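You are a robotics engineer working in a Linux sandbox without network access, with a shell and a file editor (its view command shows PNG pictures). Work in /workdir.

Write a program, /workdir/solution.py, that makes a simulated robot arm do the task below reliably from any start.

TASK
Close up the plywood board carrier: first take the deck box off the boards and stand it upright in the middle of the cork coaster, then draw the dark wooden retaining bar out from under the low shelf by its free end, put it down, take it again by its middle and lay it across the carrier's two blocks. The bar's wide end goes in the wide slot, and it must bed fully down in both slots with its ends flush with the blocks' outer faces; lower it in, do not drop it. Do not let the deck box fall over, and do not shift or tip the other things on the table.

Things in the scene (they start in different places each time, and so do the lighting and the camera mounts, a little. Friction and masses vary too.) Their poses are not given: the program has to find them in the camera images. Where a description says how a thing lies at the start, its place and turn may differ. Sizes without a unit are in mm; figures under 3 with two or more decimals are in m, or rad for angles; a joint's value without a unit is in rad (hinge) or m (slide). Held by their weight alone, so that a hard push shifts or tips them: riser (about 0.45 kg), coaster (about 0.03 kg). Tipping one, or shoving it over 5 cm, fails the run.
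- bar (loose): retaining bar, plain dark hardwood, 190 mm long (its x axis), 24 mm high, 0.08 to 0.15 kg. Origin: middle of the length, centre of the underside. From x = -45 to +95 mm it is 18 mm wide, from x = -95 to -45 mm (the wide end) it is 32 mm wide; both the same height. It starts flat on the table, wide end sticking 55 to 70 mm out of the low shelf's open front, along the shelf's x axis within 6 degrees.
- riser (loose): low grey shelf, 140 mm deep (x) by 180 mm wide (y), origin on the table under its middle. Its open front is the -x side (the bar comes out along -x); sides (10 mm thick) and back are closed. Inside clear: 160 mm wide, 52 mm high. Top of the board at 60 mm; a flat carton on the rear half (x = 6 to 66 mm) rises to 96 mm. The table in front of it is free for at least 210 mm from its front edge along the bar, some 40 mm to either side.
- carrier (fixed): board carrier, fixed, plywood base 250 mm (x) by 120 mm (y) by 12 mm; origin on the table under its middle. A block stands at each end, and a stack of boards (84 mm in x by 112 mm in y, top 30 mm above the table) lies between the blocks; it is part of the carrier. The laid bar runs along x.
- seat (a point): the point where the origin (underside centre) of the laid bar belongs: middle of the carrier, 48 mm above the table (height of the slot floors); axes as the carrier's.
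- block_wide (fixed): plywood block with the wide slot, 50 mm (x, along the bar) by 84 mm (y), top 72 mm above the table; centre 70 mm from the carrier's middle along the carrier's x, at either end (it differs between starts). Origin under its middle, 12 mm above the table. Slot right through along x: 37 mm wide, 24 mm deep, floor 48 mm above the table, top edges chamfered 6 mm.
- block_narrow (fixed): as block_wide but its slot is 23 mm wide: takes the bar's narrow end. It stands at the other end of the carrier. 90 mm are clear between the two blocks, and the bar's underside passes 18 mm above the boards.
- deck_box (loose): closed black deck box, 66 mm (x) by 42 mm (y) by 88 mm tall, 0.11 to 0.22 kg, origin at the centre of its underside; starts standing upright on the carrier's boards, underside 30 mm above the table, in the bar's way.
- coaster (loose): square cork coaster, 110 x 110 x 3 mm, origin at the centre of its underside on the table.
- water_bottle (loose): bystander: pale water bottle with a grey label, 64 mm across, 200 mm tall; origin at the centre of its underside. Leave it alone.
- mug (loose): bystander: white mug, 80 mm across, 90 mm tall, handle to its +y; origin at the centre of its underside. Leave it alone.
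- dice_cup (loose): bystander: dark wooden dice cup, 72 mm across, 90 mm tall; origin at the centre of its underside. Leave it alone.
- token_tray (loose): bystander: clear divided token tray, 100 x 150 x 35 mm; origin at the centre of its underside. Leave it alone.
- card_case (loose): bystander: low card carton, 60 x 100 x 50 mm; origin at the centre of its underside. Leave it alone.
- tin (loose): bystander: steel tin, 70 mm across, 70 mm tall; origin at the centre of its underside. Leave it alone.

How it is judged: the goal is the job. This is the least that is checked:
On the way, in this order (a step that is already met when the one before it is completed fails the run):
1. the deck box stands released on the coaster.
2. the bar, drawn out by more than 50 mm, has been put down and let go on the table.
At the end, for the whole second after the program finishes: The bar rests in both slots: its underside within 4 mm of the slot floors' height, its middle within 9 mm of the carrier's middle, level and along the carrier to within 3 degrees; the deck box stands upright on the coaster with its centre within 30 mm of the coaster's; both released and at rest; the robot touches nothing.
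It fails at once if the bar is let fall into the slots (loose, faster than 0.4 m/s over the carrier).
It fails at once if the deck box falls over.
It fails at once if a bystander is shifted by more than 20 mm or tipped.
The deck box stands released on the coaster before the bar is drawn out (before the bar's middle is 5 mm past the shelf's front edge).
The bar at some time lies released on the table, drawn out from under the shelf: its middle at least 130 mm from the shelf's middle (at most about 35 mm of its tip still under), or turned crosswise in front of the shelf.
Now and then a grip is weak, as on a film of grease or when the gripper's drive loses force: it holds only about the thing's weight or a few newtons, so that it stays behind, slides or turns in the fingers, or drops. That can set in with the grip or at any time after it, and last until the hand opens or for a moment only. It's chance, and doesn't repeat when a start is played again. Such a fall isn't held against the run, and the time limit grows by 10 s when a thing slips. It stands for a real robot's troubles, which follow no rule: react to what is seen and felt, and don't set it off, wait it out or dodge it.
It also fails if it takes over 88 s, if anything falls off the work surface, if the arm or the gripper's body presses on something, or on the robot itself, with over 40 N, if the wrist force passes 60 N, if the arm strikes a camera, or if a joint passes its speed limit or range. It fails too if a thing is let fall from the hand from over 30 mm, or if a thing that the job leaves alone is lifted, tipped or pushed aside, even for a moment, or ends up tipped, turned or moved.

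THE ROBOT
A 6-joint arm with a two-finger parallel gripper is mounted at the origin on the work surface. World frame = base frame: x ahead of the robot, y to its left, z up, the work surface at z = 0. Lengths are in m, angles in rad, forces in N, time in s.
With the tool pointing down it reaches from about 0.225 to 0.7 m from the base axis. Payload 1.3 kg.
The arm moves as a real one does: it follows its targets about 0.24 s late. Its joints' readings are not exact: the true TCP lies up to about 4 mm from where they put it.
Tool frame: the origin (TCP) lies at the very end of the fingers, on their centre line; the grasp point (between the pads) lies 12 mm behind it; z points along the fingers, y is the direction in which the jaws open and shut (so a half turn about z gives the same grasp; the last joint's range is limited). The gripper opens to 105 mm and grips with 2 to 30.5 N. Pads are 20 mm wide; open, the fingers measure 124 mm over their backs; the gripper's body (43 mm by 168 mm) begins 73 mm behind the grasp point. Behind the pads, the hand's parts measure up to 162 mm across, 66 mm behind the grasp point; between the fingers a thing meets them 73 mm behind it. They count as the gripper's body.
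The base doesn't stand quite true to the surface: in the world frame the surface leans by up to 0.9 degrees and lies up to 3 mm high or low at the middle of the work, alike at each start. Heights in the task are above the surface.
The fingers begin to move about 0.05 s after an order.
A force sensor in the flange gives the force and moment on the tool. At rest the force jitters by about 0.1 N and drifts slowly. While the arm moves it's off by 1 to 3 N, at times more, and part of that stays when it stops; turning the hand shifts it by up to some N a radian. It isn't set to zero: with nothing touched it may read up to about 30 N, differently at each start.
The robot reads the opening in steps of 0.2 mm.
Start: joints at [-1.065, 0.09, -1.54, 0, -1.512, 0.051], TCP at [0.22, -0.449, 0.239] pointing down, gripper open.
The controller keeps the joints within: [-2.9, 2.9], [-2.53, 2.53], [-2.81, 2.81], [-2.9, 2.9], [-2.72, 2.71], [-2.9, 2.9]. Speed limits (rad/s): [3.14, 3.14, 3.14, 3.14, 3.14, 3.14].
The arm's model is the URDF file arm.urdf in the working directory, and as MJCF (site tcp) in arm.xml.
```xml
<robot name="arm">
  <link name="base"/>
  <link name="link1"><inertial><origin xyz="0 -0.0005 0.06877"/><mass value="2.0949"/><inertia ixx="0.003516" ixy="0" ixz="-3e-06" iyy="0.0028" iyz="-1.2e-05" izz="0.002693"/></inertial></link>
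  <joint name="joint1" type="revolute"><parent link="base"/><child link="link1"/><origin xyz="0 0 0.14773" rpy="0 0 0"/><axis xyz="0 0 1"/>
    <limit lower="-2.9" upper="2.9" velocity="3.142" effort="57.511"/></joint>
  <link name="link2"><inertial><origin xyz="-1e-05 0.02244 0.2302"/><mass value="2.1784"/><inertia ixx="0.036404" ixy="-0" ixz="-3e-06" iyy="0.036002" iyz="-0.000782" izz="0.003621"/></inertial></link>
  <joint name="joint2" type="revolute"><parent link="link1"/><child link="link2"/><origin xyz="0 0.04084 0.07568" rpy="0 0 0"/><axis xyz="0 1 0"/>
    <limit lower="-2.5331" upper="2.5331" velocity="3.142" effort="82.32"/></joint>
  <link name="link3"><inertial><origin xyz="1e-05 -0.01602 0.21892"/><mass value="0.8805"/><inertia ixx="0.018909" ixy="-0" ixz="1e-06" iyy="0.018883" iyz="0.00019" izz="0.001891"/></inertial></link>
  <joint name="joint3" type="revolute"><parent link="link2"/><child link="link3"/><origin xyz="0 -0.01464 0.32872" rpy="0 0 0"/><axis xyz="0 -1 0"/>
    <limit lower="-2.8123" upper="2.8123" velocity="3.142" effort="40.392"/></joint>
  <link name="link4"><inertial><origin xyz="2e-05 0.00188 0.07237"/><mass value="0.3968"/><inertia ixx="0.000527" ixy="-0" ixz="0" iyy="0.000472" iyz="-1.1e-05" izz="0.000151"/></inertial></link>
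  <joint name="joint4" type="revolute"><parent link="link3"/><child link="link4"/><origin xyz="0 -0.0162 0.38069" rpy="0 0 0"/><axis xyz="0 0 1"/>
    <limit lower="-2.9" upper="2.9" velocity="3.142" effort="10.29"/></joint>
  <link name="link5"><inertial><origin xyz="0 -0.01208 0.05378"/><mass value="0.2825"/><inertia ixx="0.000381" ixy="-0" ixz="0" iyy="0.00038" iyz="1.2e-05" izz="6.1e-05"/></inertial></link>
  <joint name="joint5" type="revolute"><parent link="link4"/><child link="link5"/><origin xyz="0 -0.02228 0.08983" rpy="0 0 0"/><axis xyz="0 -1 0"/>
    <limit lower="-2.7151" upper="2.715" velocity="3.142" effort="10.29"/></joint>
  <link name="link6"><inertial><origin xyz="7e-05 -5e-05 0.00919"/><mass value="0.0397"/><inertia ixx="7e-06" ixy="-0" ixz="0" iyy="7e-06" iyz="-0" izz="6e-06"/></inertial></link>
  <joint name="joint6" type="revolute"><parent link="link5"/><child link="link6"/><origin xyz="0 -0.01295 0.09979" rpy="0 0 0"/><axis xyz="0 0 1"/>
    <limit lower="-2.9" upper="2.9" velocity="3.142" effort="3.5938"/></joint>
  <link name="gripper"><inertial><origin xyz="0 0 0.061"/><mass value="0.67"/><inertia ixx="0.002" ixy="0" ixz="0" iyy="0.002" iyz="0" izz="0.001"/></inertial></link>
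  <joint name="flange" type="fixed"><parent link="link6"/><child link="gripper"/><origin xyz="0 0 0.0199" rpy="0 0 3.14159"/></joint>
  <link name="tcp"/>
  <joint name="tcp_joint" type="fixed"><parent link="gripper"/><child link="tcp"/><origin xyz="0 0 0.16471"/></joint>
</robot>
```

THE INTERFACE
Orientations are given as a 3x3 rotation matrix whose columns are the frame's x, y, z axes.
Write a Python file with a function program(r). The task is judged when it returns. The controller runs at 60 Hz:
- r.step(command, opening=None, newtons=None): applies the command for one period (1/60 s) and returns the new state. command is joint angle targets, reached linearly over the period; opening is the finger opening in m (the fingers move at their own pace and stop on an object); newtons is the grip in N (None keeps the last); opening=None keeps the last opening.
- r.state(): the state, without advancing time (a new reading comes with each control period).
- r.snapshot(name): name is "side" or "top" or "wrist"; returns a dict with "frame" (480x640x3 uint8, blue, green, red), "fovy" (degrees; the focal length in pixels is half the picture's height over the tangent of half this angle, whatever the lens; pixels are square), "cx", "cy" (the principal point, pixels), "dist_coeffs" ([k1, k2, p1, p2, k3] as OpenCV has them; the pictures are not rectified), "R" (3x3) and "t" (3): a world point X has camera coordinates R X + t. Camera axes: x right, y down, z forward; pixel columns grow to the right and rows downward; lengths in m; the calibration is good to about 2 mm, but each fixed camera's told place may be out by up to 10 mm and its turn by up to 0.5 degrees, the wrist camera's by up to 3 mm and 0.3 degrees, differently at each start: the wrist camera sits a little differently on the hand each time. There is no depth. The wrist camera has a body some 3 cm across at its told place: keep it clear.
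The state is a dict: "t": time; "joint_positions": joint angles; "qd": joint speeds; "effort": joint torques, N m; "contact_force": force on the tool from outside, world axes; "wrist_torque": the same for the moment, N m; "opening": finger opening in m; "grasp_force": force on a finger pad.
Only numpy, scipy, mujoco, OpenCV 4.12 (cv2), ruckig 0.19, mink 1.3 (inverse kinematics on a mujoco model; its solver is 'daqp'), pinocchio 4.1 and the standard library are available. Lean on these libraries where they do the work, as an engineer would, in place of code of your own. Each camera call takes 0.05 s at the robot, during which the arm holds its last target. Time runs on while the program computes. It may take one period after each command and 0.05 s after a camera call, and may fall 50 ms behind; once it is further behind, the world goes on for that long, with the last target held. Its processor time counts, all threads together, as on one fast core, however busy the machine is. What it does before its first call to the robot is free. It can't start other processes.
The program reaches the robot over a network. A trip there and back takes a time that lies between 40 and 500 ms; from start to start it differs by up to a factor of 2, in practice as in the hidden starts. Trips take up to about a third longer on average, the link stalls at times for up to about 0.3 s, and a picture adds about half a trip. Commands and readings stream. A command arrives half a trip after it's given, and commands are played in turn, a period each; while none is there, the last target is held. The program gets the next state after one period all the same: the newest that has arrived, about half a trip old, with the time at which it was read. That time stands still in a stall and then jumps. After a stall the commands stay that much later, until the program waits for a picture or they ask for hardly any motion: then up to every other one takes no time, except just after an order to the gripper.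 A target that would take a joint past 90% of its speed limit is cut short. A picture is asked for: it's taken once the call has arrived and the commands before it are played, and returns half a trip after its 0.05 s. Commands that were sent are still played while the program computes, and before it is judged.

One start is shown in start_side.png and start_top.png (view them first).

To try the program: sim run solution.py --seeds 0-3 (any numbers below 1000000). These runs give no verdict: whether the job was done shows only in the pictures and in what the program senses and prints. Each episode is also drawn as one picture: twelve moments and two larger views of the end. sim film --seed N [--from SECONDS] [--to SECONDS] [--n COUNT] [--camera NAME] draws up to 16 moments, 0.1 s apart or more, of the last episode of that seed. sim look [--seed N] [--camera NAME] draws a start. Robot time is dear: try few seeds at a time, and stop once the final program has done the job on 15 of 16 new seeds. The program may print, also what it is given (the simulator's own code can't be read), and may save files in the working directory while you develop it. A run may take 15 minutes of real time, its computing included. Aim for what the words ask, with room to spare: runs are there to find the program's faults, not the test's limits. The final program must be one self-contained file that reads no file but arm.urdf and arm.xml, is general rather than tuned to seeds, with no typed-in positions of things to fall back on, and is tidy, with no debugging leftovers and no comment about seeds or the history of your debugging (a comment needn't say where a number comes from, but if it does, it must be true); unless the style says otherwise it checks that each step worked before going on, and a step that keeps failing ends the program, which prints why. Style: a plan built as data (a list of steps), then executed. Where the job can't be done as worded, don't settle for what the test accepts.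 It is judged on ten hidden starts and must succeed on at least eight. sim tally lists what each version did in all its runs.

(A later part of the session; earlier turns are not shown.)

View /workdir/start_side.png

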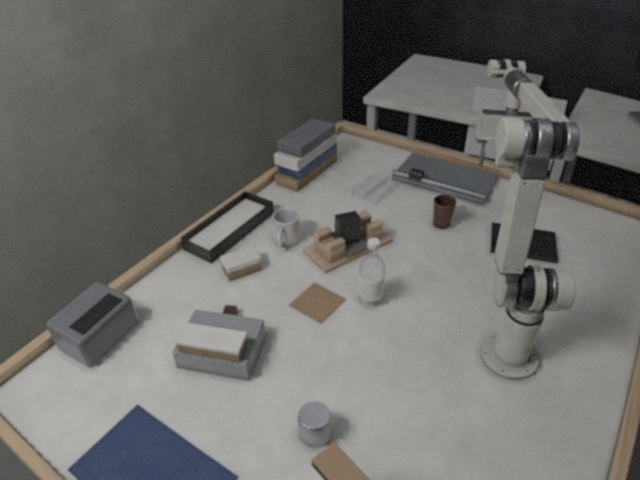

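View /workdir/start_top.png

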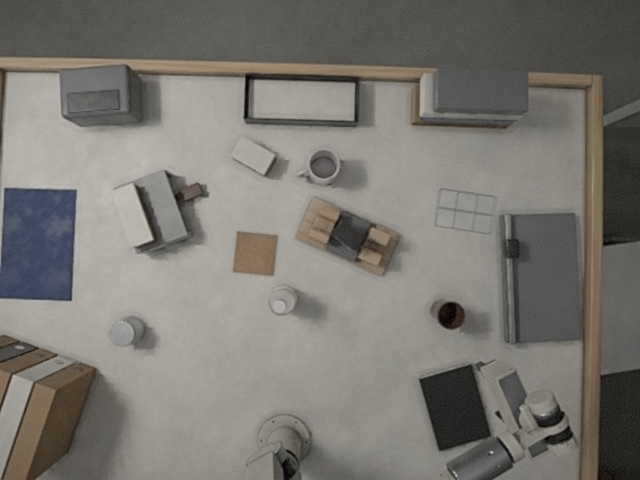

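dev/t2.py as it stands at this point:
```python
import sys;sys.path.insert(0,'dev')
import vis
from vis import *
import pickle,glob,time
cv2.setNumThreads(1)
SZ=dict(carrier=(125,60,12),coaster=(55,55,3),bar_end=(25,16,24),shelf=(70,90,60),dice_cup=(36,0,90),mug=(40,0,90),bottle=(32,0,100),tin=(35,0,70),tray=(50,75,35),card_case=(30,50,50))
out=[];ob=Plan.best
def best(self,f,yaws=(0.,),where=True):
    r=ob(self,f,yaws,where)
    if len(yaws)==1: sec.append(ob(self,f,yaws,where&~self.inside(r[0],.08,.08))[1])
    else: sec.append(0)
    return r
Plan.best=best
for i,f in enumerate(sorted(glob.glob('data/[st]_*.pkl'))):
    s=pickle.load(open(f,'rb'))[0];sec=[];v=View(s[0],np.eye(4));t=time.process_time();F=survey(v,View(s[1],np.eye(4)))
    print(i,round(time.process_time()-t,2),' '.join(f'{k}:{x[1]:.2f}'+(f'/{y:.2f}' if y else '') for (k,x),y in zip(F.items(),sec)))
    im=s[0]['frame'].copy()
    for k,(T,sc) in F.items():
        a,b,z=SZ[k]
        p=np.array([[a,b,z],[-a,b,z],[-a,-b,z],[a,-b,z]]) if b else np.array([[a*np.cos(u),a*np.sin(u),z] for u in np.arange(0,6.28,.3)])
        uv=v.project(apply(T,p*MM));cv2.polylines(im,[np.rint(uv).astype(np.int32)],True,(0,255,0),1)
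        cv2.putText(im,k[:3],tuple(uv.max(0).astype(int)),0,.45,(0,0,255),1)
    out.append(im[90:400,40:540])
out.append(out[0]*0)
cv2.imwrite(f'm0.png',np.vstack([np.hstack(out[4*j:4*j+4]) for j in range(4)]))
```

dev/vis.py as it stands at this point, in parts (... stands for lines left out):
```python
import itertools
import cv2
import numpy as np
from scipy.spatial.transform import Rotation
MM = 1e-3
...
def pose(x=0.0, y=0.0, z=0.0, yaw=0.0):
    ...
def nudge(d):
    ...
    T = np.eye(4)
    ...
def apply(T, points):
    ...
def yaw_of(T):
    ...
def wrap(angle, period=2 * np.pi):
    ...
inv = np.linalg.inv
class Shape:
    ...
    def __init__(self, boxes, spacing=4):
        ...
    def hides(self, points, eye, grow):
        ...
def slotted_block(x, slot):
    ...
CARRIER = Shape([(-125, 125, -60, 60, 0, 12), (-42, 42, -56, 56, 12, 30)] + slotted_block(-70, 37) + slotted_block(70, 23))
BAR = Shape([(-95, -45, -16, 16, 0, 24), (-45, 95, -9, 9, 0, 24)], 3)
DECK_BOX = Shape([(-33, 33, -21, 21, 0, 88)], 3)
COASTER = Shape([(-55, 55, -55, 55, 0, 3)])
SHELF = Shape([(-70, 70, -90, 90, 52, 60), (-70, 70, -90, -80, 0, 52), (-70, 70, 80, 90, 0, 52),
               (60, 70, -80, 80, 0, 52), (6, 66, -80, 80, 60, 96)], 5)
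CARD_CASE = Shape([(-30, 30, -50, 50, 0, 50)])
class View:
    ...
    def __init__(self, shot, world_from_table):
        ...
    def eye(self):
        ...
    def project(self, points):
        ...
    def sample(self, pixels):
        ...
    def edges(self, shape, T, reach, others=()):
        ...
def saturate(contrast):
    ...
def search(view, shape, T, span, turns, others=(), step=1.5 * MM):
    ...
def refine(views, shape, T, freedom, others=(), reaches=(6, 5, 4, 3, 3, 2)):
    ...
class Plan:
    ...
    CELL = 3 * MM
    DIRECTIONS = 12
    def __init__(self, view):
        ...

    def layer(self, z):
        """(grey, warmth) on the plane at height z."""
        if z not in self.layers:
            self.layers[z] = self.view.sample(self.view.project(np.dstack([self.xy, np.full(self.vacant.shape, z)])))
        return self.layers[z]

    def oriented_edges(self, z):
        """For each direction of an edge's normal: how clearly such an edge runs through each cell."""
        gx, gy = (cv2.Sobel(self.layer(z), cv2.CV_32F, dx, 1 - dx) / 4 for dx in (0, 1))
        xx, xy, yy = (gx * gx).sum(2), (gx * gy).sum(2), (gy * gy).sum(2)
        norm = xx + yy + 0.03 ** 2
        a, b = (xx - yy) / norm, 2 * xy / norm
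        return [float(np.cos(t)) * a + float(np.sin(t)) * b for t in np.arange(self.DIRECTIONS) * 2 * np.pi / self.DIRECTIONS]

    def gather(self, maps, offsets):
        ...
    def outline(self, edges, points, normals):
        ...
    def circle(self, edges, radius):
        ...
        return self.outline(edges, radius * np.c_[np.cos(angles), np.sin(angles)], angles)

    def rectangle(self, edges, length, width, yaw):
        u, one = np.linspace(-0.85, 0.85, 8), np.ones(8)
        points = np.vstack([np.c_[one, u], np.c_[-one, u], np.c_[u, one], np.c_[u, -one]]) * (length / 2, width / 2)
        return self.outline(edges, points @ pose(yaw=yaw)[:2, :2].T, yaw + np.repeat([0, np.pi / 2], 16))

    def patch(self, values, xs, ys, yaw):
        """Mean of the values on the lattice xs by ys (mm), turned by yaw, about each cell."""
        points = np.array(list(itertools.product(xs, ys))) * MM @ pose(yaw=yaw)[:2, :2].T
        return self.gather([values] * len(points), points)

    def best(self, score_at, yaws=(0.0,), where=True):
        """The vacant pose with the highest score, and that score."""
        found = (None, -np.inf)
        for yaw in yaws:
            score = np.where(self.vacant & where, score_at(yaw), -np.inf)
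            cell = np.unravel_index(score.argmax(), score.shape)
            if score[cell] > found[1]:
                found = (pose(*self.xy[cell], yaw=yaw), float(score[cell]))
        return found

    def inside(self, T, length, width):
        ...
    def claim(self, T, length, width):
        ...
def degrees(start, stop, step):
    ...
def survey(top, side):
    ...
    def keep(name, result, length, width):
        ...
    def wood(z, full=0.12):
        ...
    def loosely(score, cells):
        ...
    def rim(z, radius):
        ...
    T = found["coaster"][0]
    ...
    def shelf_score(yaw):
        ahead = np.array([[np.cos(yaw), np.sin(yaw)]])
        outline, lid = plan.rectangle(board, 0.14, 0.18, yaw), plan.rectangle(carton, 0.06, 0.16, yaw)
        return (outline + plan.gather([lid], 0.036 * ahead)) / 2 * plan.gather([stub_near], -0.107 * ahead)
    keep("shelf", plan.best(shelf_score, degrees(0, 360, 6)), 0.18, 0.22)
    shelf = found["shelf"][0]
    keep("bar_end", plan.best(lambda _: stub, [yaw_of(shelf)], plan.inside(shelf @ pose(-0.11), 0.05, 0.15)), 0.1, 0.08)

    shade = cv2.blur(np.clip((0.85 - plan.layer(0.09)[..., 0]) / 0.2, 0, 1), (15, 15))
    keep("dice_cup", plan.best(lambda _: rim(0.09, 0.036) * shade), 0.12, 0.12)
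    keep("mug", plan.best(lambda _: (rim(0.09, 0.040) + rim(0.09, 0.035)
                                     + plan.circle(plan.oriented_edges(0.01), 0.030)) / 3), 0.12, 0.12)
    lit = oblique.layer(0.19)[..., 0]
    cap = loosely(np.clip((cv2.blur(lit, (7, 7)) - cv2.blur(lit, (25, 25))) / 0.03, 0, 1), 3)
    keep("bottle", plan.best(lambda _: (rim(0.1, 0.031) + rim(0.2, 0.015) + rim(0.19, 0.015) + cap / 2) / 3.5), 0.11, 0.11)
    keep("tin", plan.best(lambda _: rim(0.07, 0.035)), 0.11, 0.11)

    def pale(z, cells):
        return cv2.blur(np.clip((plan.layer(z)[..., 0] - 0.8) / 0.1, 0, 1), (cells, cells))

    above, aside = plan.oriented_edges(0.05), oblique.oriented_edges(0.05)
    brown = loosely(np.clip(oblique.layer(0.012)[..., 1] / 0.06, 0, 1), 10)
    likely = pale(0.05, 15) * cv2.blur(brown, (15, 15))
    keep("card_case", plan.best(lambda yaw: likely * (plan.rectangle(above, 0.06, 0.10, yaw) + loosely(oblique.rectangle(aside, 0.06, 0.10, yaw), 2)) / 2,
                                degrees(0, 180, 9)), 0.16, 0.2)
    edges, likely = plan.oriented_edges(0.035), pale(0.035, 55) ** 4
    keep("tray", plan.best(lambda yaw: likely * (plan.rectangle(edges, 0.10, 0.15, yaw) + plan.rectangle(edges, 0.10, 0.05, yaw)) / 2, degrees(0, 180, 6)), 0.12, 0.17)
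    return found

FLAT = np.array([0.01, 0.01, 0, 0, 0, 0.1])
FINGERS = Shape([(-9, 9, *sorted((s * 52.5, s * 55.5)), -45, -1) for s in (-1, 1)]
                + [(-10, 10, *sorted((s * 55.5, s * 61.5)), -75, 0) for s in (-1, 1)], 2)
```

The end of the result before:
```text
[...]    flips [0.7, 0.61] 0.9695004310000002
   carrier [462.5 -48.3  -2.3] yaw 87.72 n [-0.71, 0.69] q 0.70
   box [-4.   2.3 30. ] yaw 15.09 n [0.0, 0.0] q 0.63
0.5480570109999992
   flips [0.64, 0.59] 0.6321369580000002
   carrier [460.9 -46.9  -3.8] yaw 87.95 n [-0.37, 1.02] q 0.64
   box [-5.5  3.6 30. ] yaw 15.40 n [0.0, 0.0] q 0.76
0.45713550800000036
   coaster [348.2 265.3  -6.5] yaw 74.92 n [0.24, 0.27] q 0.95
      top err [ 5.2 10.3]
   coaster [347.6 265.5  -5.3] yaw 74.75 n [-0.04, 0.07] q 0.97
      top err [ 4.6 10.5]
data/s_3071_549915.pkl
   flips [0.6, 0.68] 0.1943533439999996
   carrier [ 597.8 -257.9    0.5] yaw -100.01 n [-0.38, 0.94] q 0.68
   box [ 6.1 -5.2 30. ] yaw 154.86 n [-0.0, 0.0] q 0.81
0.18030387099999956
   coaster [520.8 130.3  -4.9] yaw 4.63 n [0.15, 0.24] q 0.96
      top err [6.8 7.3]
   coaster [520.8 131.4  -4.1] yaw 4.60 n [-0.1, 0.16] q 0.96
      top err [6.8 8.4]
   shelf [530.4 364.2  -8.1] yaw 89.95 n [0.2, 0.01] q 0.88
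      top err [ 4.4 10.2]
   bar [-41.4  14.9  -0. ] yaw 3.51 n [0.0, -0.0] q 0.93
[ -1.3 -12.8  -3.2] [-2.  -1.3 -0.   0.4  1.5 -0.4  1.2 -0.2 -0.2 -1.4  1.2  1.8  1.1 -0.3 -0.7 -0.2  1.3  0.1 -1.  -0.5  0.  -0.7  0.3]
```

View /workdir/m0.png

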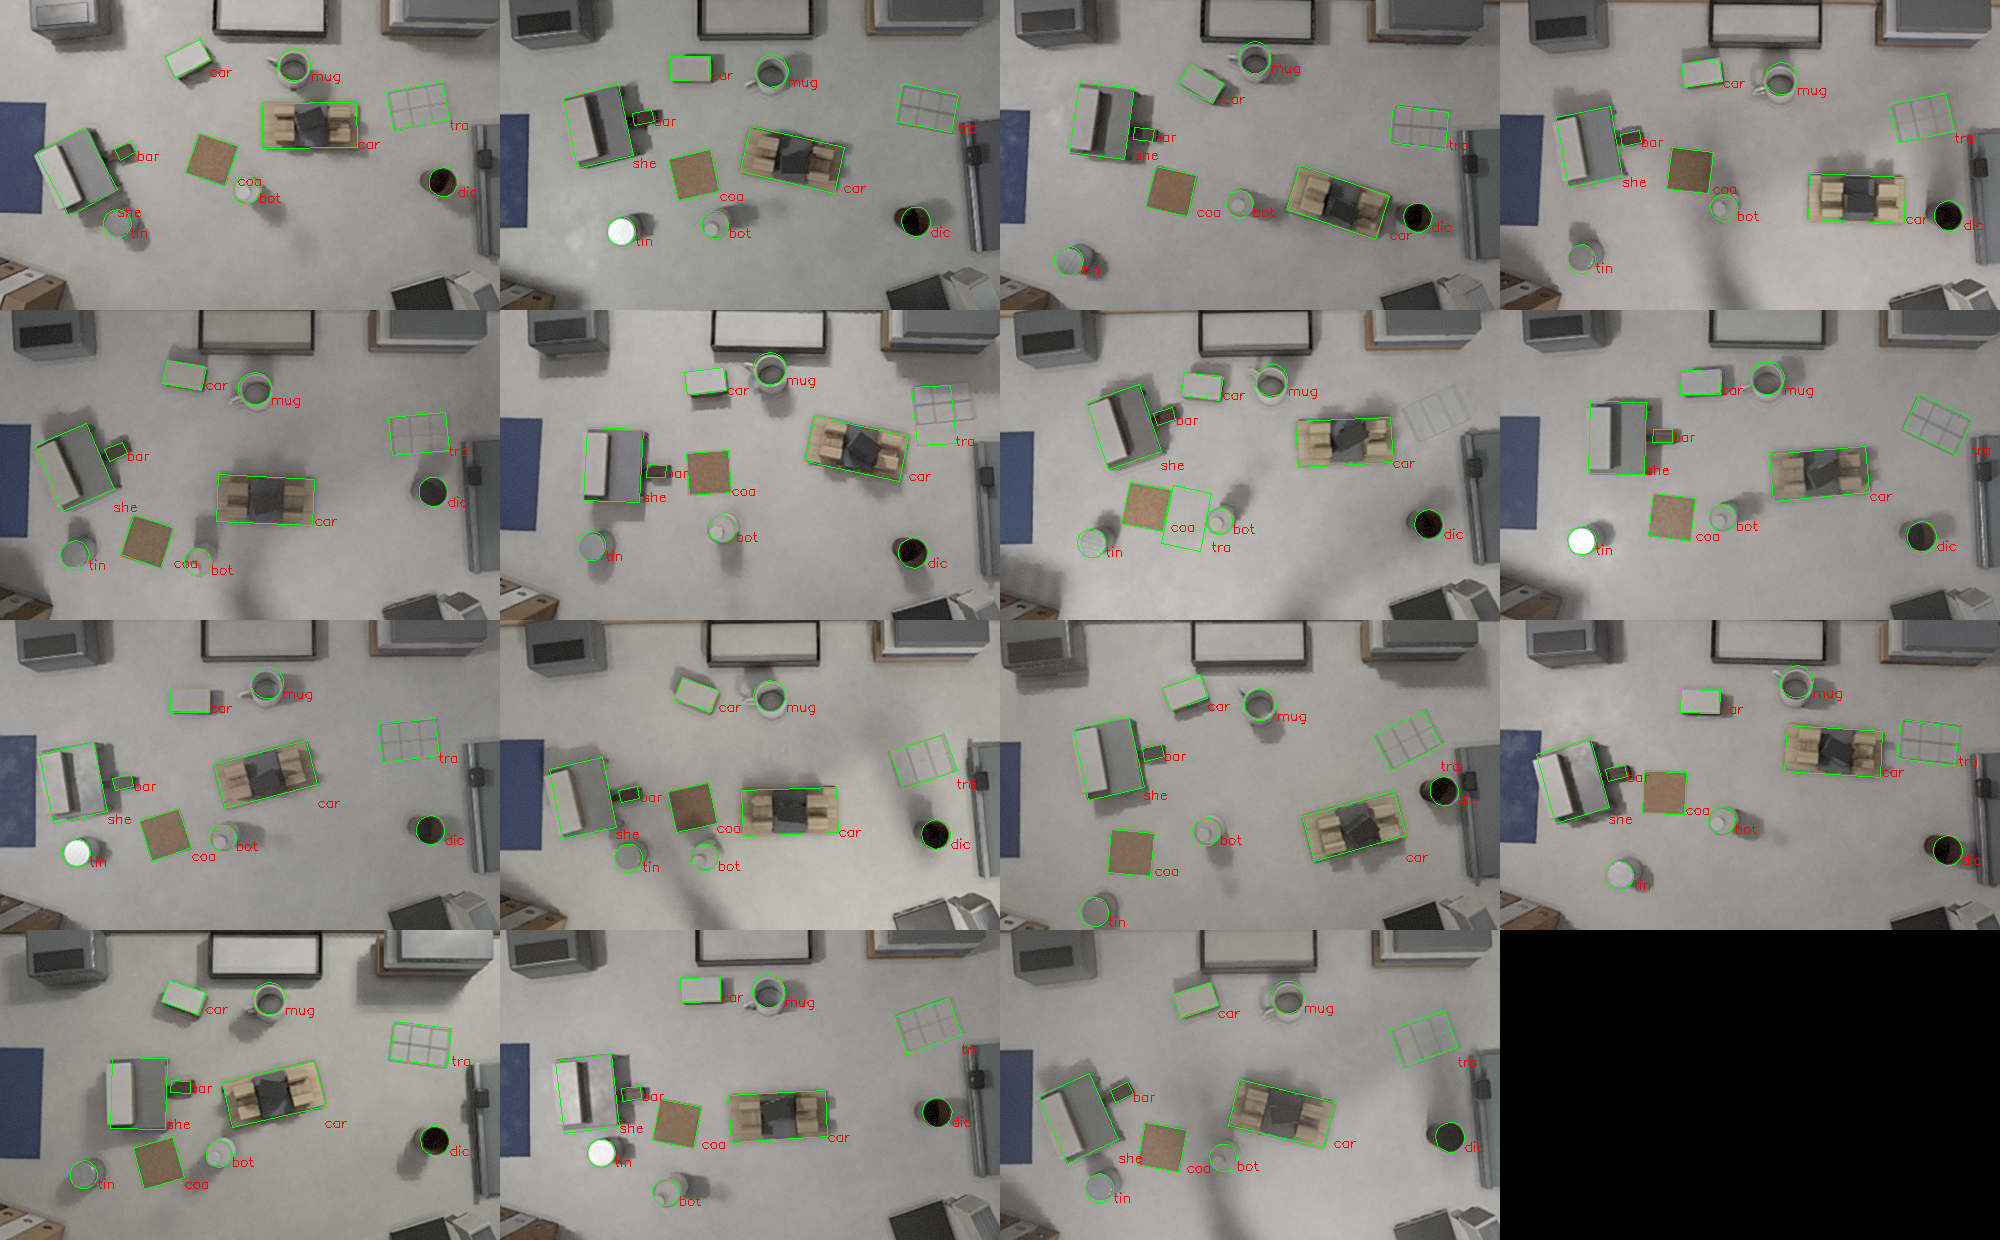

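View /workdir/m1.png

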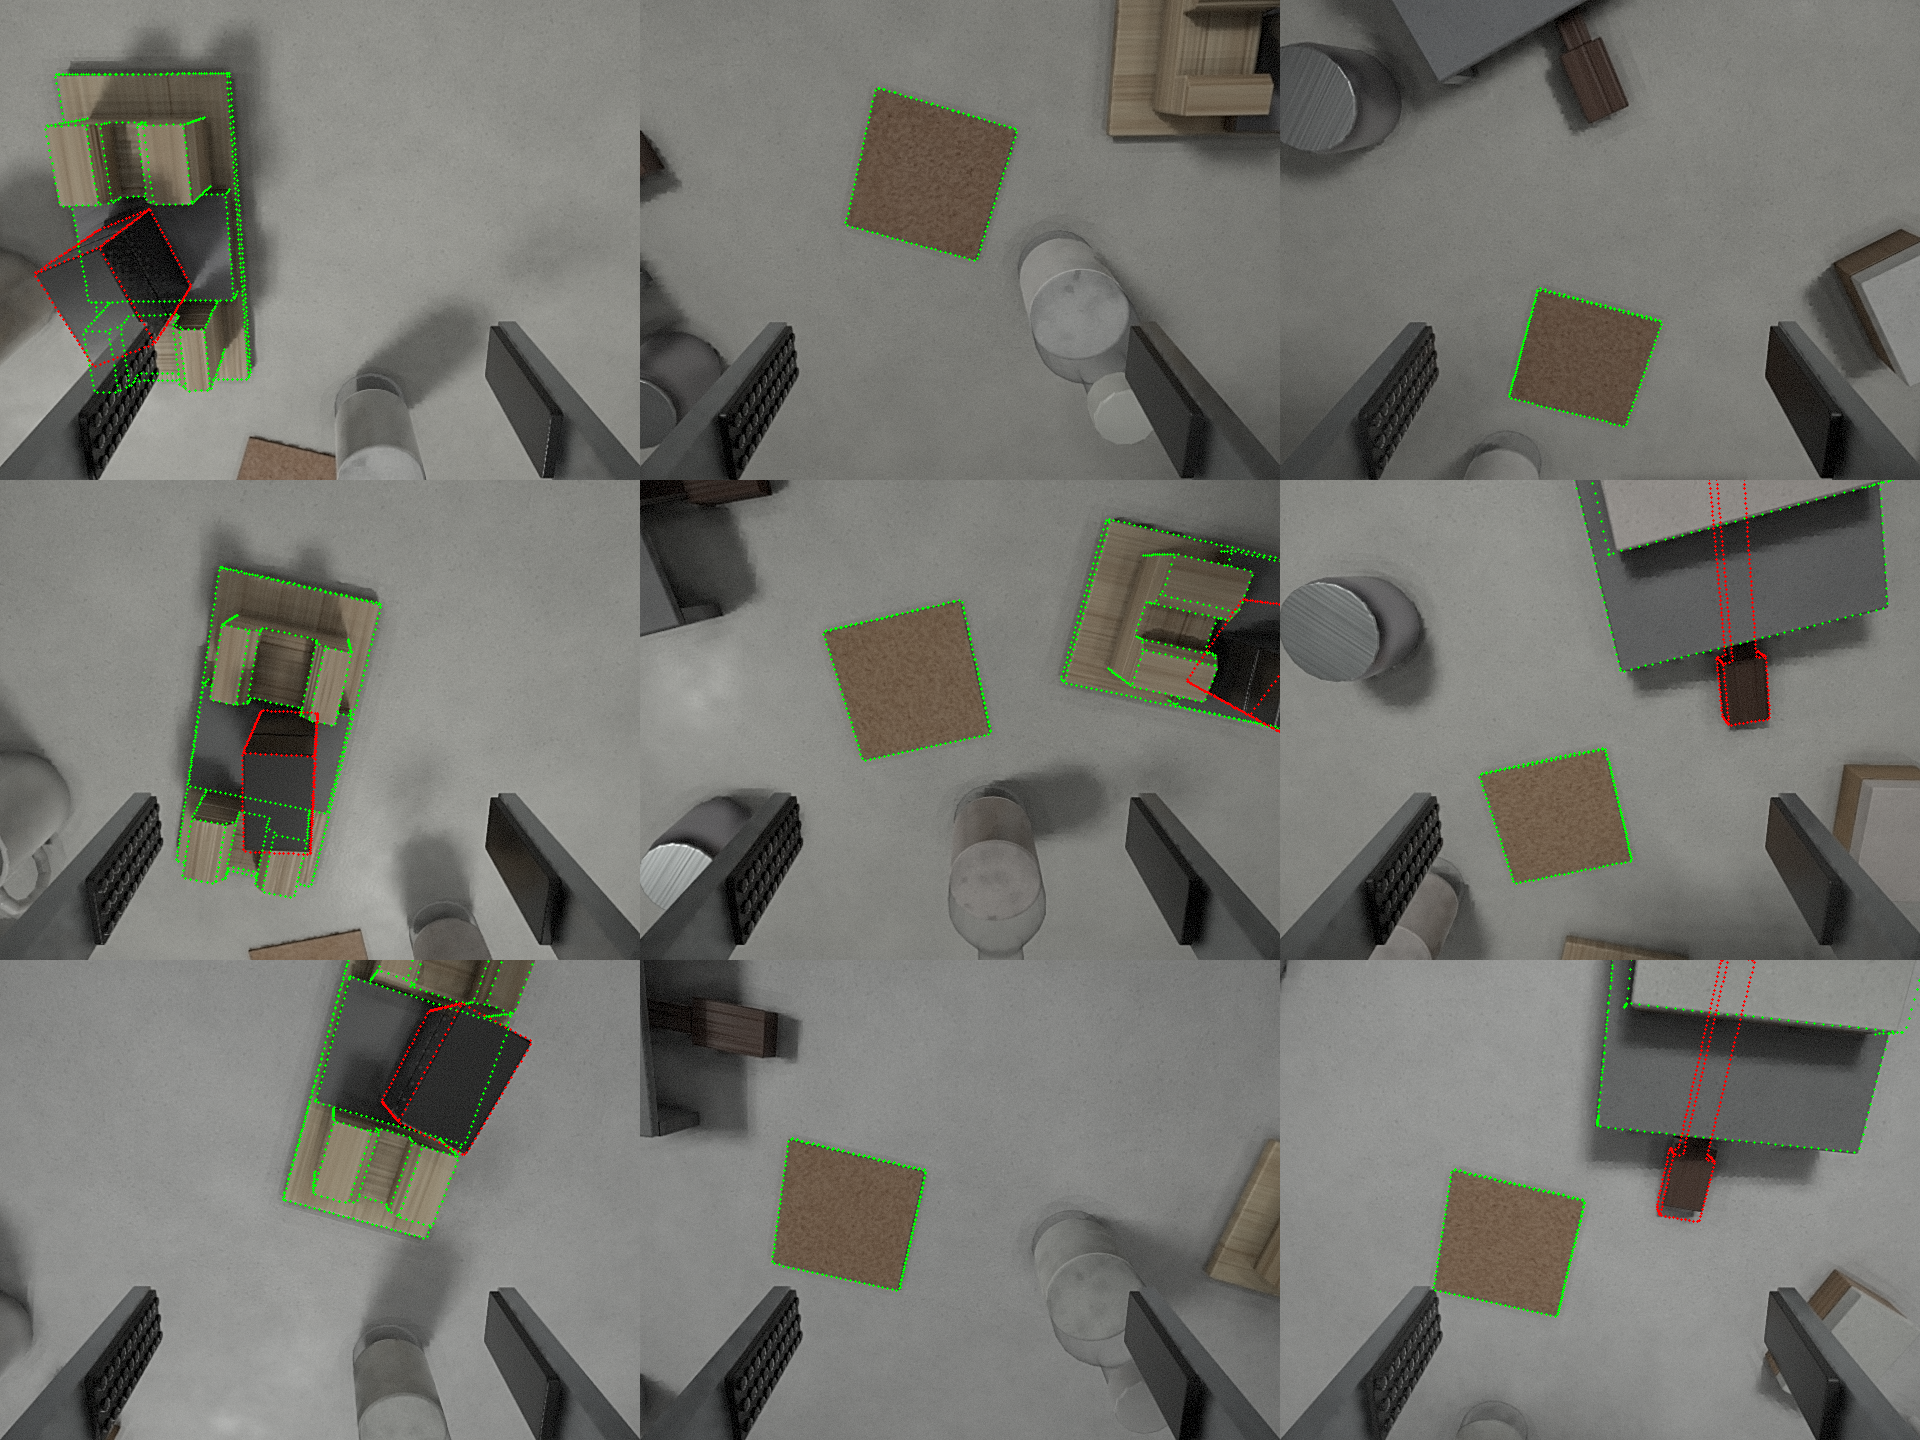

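```bash
cd /workdir; cat > dev/t6.py <<'E'
import os;os.environ['OPENBLAS_NUM_THREADS']='1'
import sys;sys.path.insert(0,'dev')
from vis import *
import pickle,glob
np.set_printoptions(precision=2,suppress=True,linewidth=170)
def loosely(score, cells): return cv2.dilate(score, cv2.getStructuringElement(cv2.MORPH_ELLIPSE, (2 * cells + 1,) * 2))
out=[]
for i,f in enumerate(sorted(glob.glob('data/[st]_*.pkl'))):
    s=pickle.load(open(f,'rb'))[0];v=View(s[0],np.eye(4));w=View(s[1],np.eye(4));F=survey(v,w)
    T=F['bottle'][0];row=[]
    for vv,im,z in((v,s[0]['frame'],.1),(w,s[1]['frame'],.1)):
        c=vv.project(T[:3,3]+(0,0,z)).astype(int);k=cv2.resize(im[c[1]-45:c[1]+45,c[0]-30:c[0]+30],None,fx=4,fy=4,interpolation=cv2.INTER_CUBIC)
        for zz,r in((.1,.031),(.2,.015),(0,.032)):
            a=np.arange(0,6.28,.5)
            for u in vv.project(T[:3,3]+np.c_[r*np.cos(a),r*np.sin(a),a*0+zz]): cv2.circle(k,tuple(((u-c+(30.4,45.4))*4).astype(int)),1,(0,0,255),-1)
        row.append(k)
    out.append(np.hstack(row))
out.append(out[0]*0)
cv2.imwrite(f'm0.png',np.vstack([np.hstack(out[4*j:4*j+4]) for j in range(4)]))
E
python dev/t6.py
```

View /workdir/m0.png

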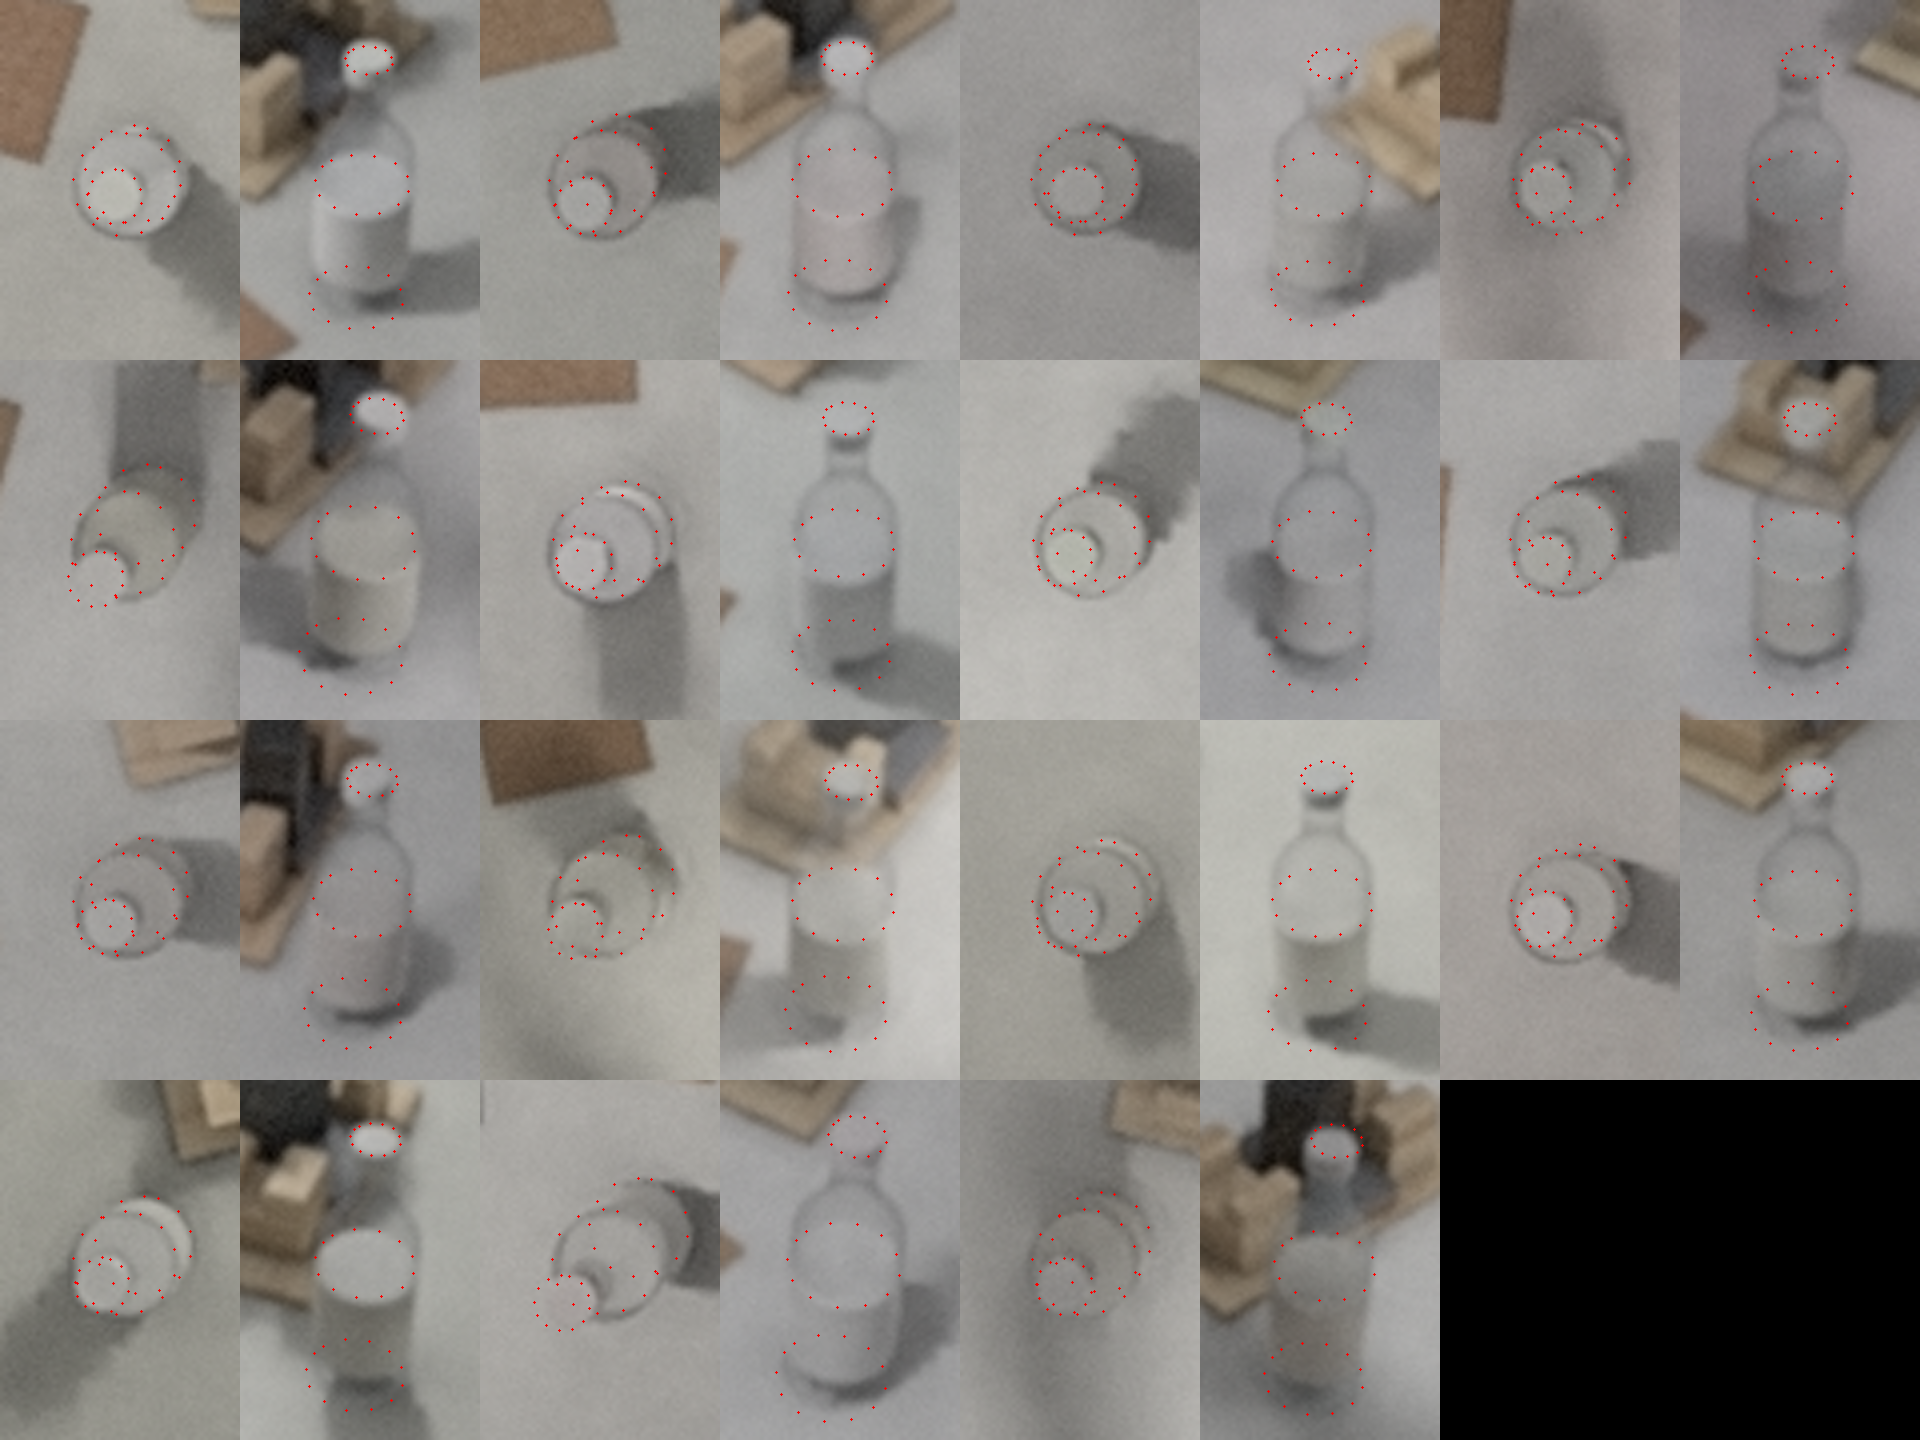

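```bash
cd /workdir; python - <<'E'
s=open('dev/vis.py').read()
s=s.replace("def oriented_edges(self, z):","def oriented_edges(self, z, faint=0.02):").replace("norm = xx + yy + 0.03 ** 2","norm = xx + yy + faint ** 2")
s=s.replace('''    def patch(self''','''    def flanks(self, profile):
        """How clearly the upright sides of a turned body, with (height, radius) profile, show at each cell."""
        gx, gy = (np.linalg.norm(cv2.blur(cv2.Sobel(self.view.image, cv2.CV_32F, dx, 1 - dx) / 4, (1, 5)), axis=2) for dx in (1, 0))
        upright = cv2.dilate((gx ** 2 - gy ** 2) / (gx ** 2 + gy ** 2 + 0.012 ** 2), np.ones((1, 3)))
        sight = self.xy - self.view.eye[:2]
        across = sight[..., ::-1] * (1, -1) / np.linalg.norm(sight, axis=2, keepdims=True)
        sides = [[cv2.remap(upright, self.pixels(self.xy + side * radius * across, z), None, cv2.INTER_LINEAR)
                  for z, radius in profile] for side in (-1, 1)]
        return np.mean(sides, axis=1).min(0)

    def pixels(self, xy, z):
        coarse = self.view.project(np.dstack([xy, np.full(xy.shape[:2], z)])).astype(np.float32)
        return coarse

    def patch(self''')
a=s.index('    lit = oblique');b=s.index('    keep("tin"')
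s=s[:a]+'''    body = loosely(oblique.flanks([(z, 0.032) for z in (0.04, 0.065, 0.09, 0.115)] + [(0.17, 0.013), (0.19, 0.015)]), 2)
    above = (plan.circle(plan.oriented_edges(0.1, 0.012), 0.031) + plan.circle(plan.oriented_edges(0.2, 0.012), 0.015)) / 2
    keep("bottle", plan.best(lambda _: np.sqrt(above.clip(0) * body.clip(0))), 0.11, 0.11)
'''+s[b:]
a=s.index('    edges, likely = plan');b=s.index('    return found\n\nFLAT')
s=s[:a]+'''    grey = np.ascontiguousarray(plan.layer(0.035)[..., 0])
    lines = np.clip(cv2.morphologyEx(grey, cv2.MORPH_BLACKHAT, np.ones((5, 5))) / 0.02, 0, 1) * pale(0.035, 9)
    keep("tray", plan.best(lambda yaw: (plan.patch(lines, (-49, 0, 49), (-50, 0, 50), yaw) + plan.patch(lines, (-25, 25), (-74, -25, 25, 74), yaw)) / 2
                           - plan.patch(lines, (-25, 25), (-50, 0, 50), yaw), degrees(0, 180, 5)), 0.12, 0.17)
'''+s[b:]
open('dev/vis.py','w').write(s)
E
OPENBLAS_NUM_THREADS=1 python dev/t2.py
```

View /workdir/m0.png

```text
0 1.28 carrier:0.91 coaster:0.97 shelf:0.54 bar_end:0.84 dice_cup:0.68/0.28 mug:0.62/0.42 bottle:0.72/0.30 tin:0.62/0.37 card_case:0.79 tray:0.81
1 1.26 carrier:0.93 coaster:0.96 shelf:0.56 bar_end:0.89/0.03 dice_cup:0.75/0.31 mug:0.59/0.41 bottle:0.73/0.33 tin:0.76/0.43 card_case:0.69 tray:0.87
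2 1.23 carrier:0.82 coaster:0.96 shelf:0.60 bar_end:0.93/0.02 dice_cup:0.86/0.41 mug:0.62/0.40 bottle:0.61/0.34 tin:0.58/0.34 card_case:0.57 tray:0.75
3 1.24 carrier:0.86 coaster:0.95 shelf:0.56 bar_end:0.95 dice_cup:0.81/0.25 mug:0.70/0.35 bottle:0.77/0.35 tin:0.52/0.39 card_case:0.74 tray:0.59
4 1.23 carrier:0.89 coaster:0.96 shelf:0.54 bar_end:0.91 dice_cup:0.66/0.23 mug:0.70/0.30 bottle:0.55/0.35 tin:0.57/0.36 card_case:0.70 tray:0.68
5 1.23 carrier:0.93 coaster:0.96 shelf:0.61 bar_end:0.94 dice_cup:0.79/0.33 mug:0.70/0.35 bottle:0.72/0.29 tin:0.58/0.38 card_case:0.66 tray:0.51
6 1.16 carrier:0.89 coaster:0.96 shelf:0.52 bar_end:0.90/0.02 dice_cup:0.85/0.25 mug:0.61/0.34 bottle:0.70/0.30 tin:0.49/0.33 card_case:0.60 tray:0.59
7 1.16 carrier:0.80 coaster:0.95 shelf:0.58 bar_end:0.93/0.01 dice_cup:0.78/0.19 mug:0.65/0.36 bottle:0.67/0.36 tin:0.76/0.59 card_case:0.57 tray:0.96
8 1.17 carrier:0.89 coaster:0.97 shelf:0.54 bar_end:0.92/0.02 dice_cup:0.88/0.22 mug:0.58/0.34 bottle:0.67/0.40 tin:0.73/0.28 card_case:0.51 tray:0.76
9 1.18 carrier:0.91 coaster:0.96 shelf:0.47 bar_end:0.85/0.00 dice_cup:0.81/0.28 mug:0.72/0.27 bottle:0.59/0.25 tin:0.47/0.31 card_case:0.64 tray:0.61
10 1.08 carrier:0.89 coaster:0.96 shelf:0.69 bar_end:0.99 dice_cup:0.71/0.25 mug:0.66/0.34 bottle:0.79/0.39 tin:0.64/0.39 card_case:0.59 tray:0.81
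11 1.2 carrier:0.92 coaster:0.93 shelf:0.57 bar_end:0.92/0.03 dice_cup:0.73/0.25 mug:0.59/0.34 bottle:0.66/0.35 tin:0.59/0.45 card_case:0.73 tray:0.92
12 1.1 carrier:0.92 coaster:0.96 shelf:0.60 bar_end:0.88 dice_cup:0.77/0.24 mug:0.68/0.51 bottle:0.68/0.52 tin:0.72/0.49 card_case:0.83 tray:0.89
13 1.2 carrier:0.94 coaster:0.97 shelf:0.58 bar_end:0.93/0.03 dice_cup:0.78/0.29 mug:0.59/0.33 bottle:0.53/0.38 tin:0.65/0.35 card_case:0.76 tray:0.78
14 1.2 carrier:0.84 coaster:0.95 shelf:0.49 bar_end:0.85 dice_cup:0.85/0.22 mug:0.66/0.28 bottle:0.67/0.35 tin:0.49/0.37 card_case:0.72 tray:0.54
```

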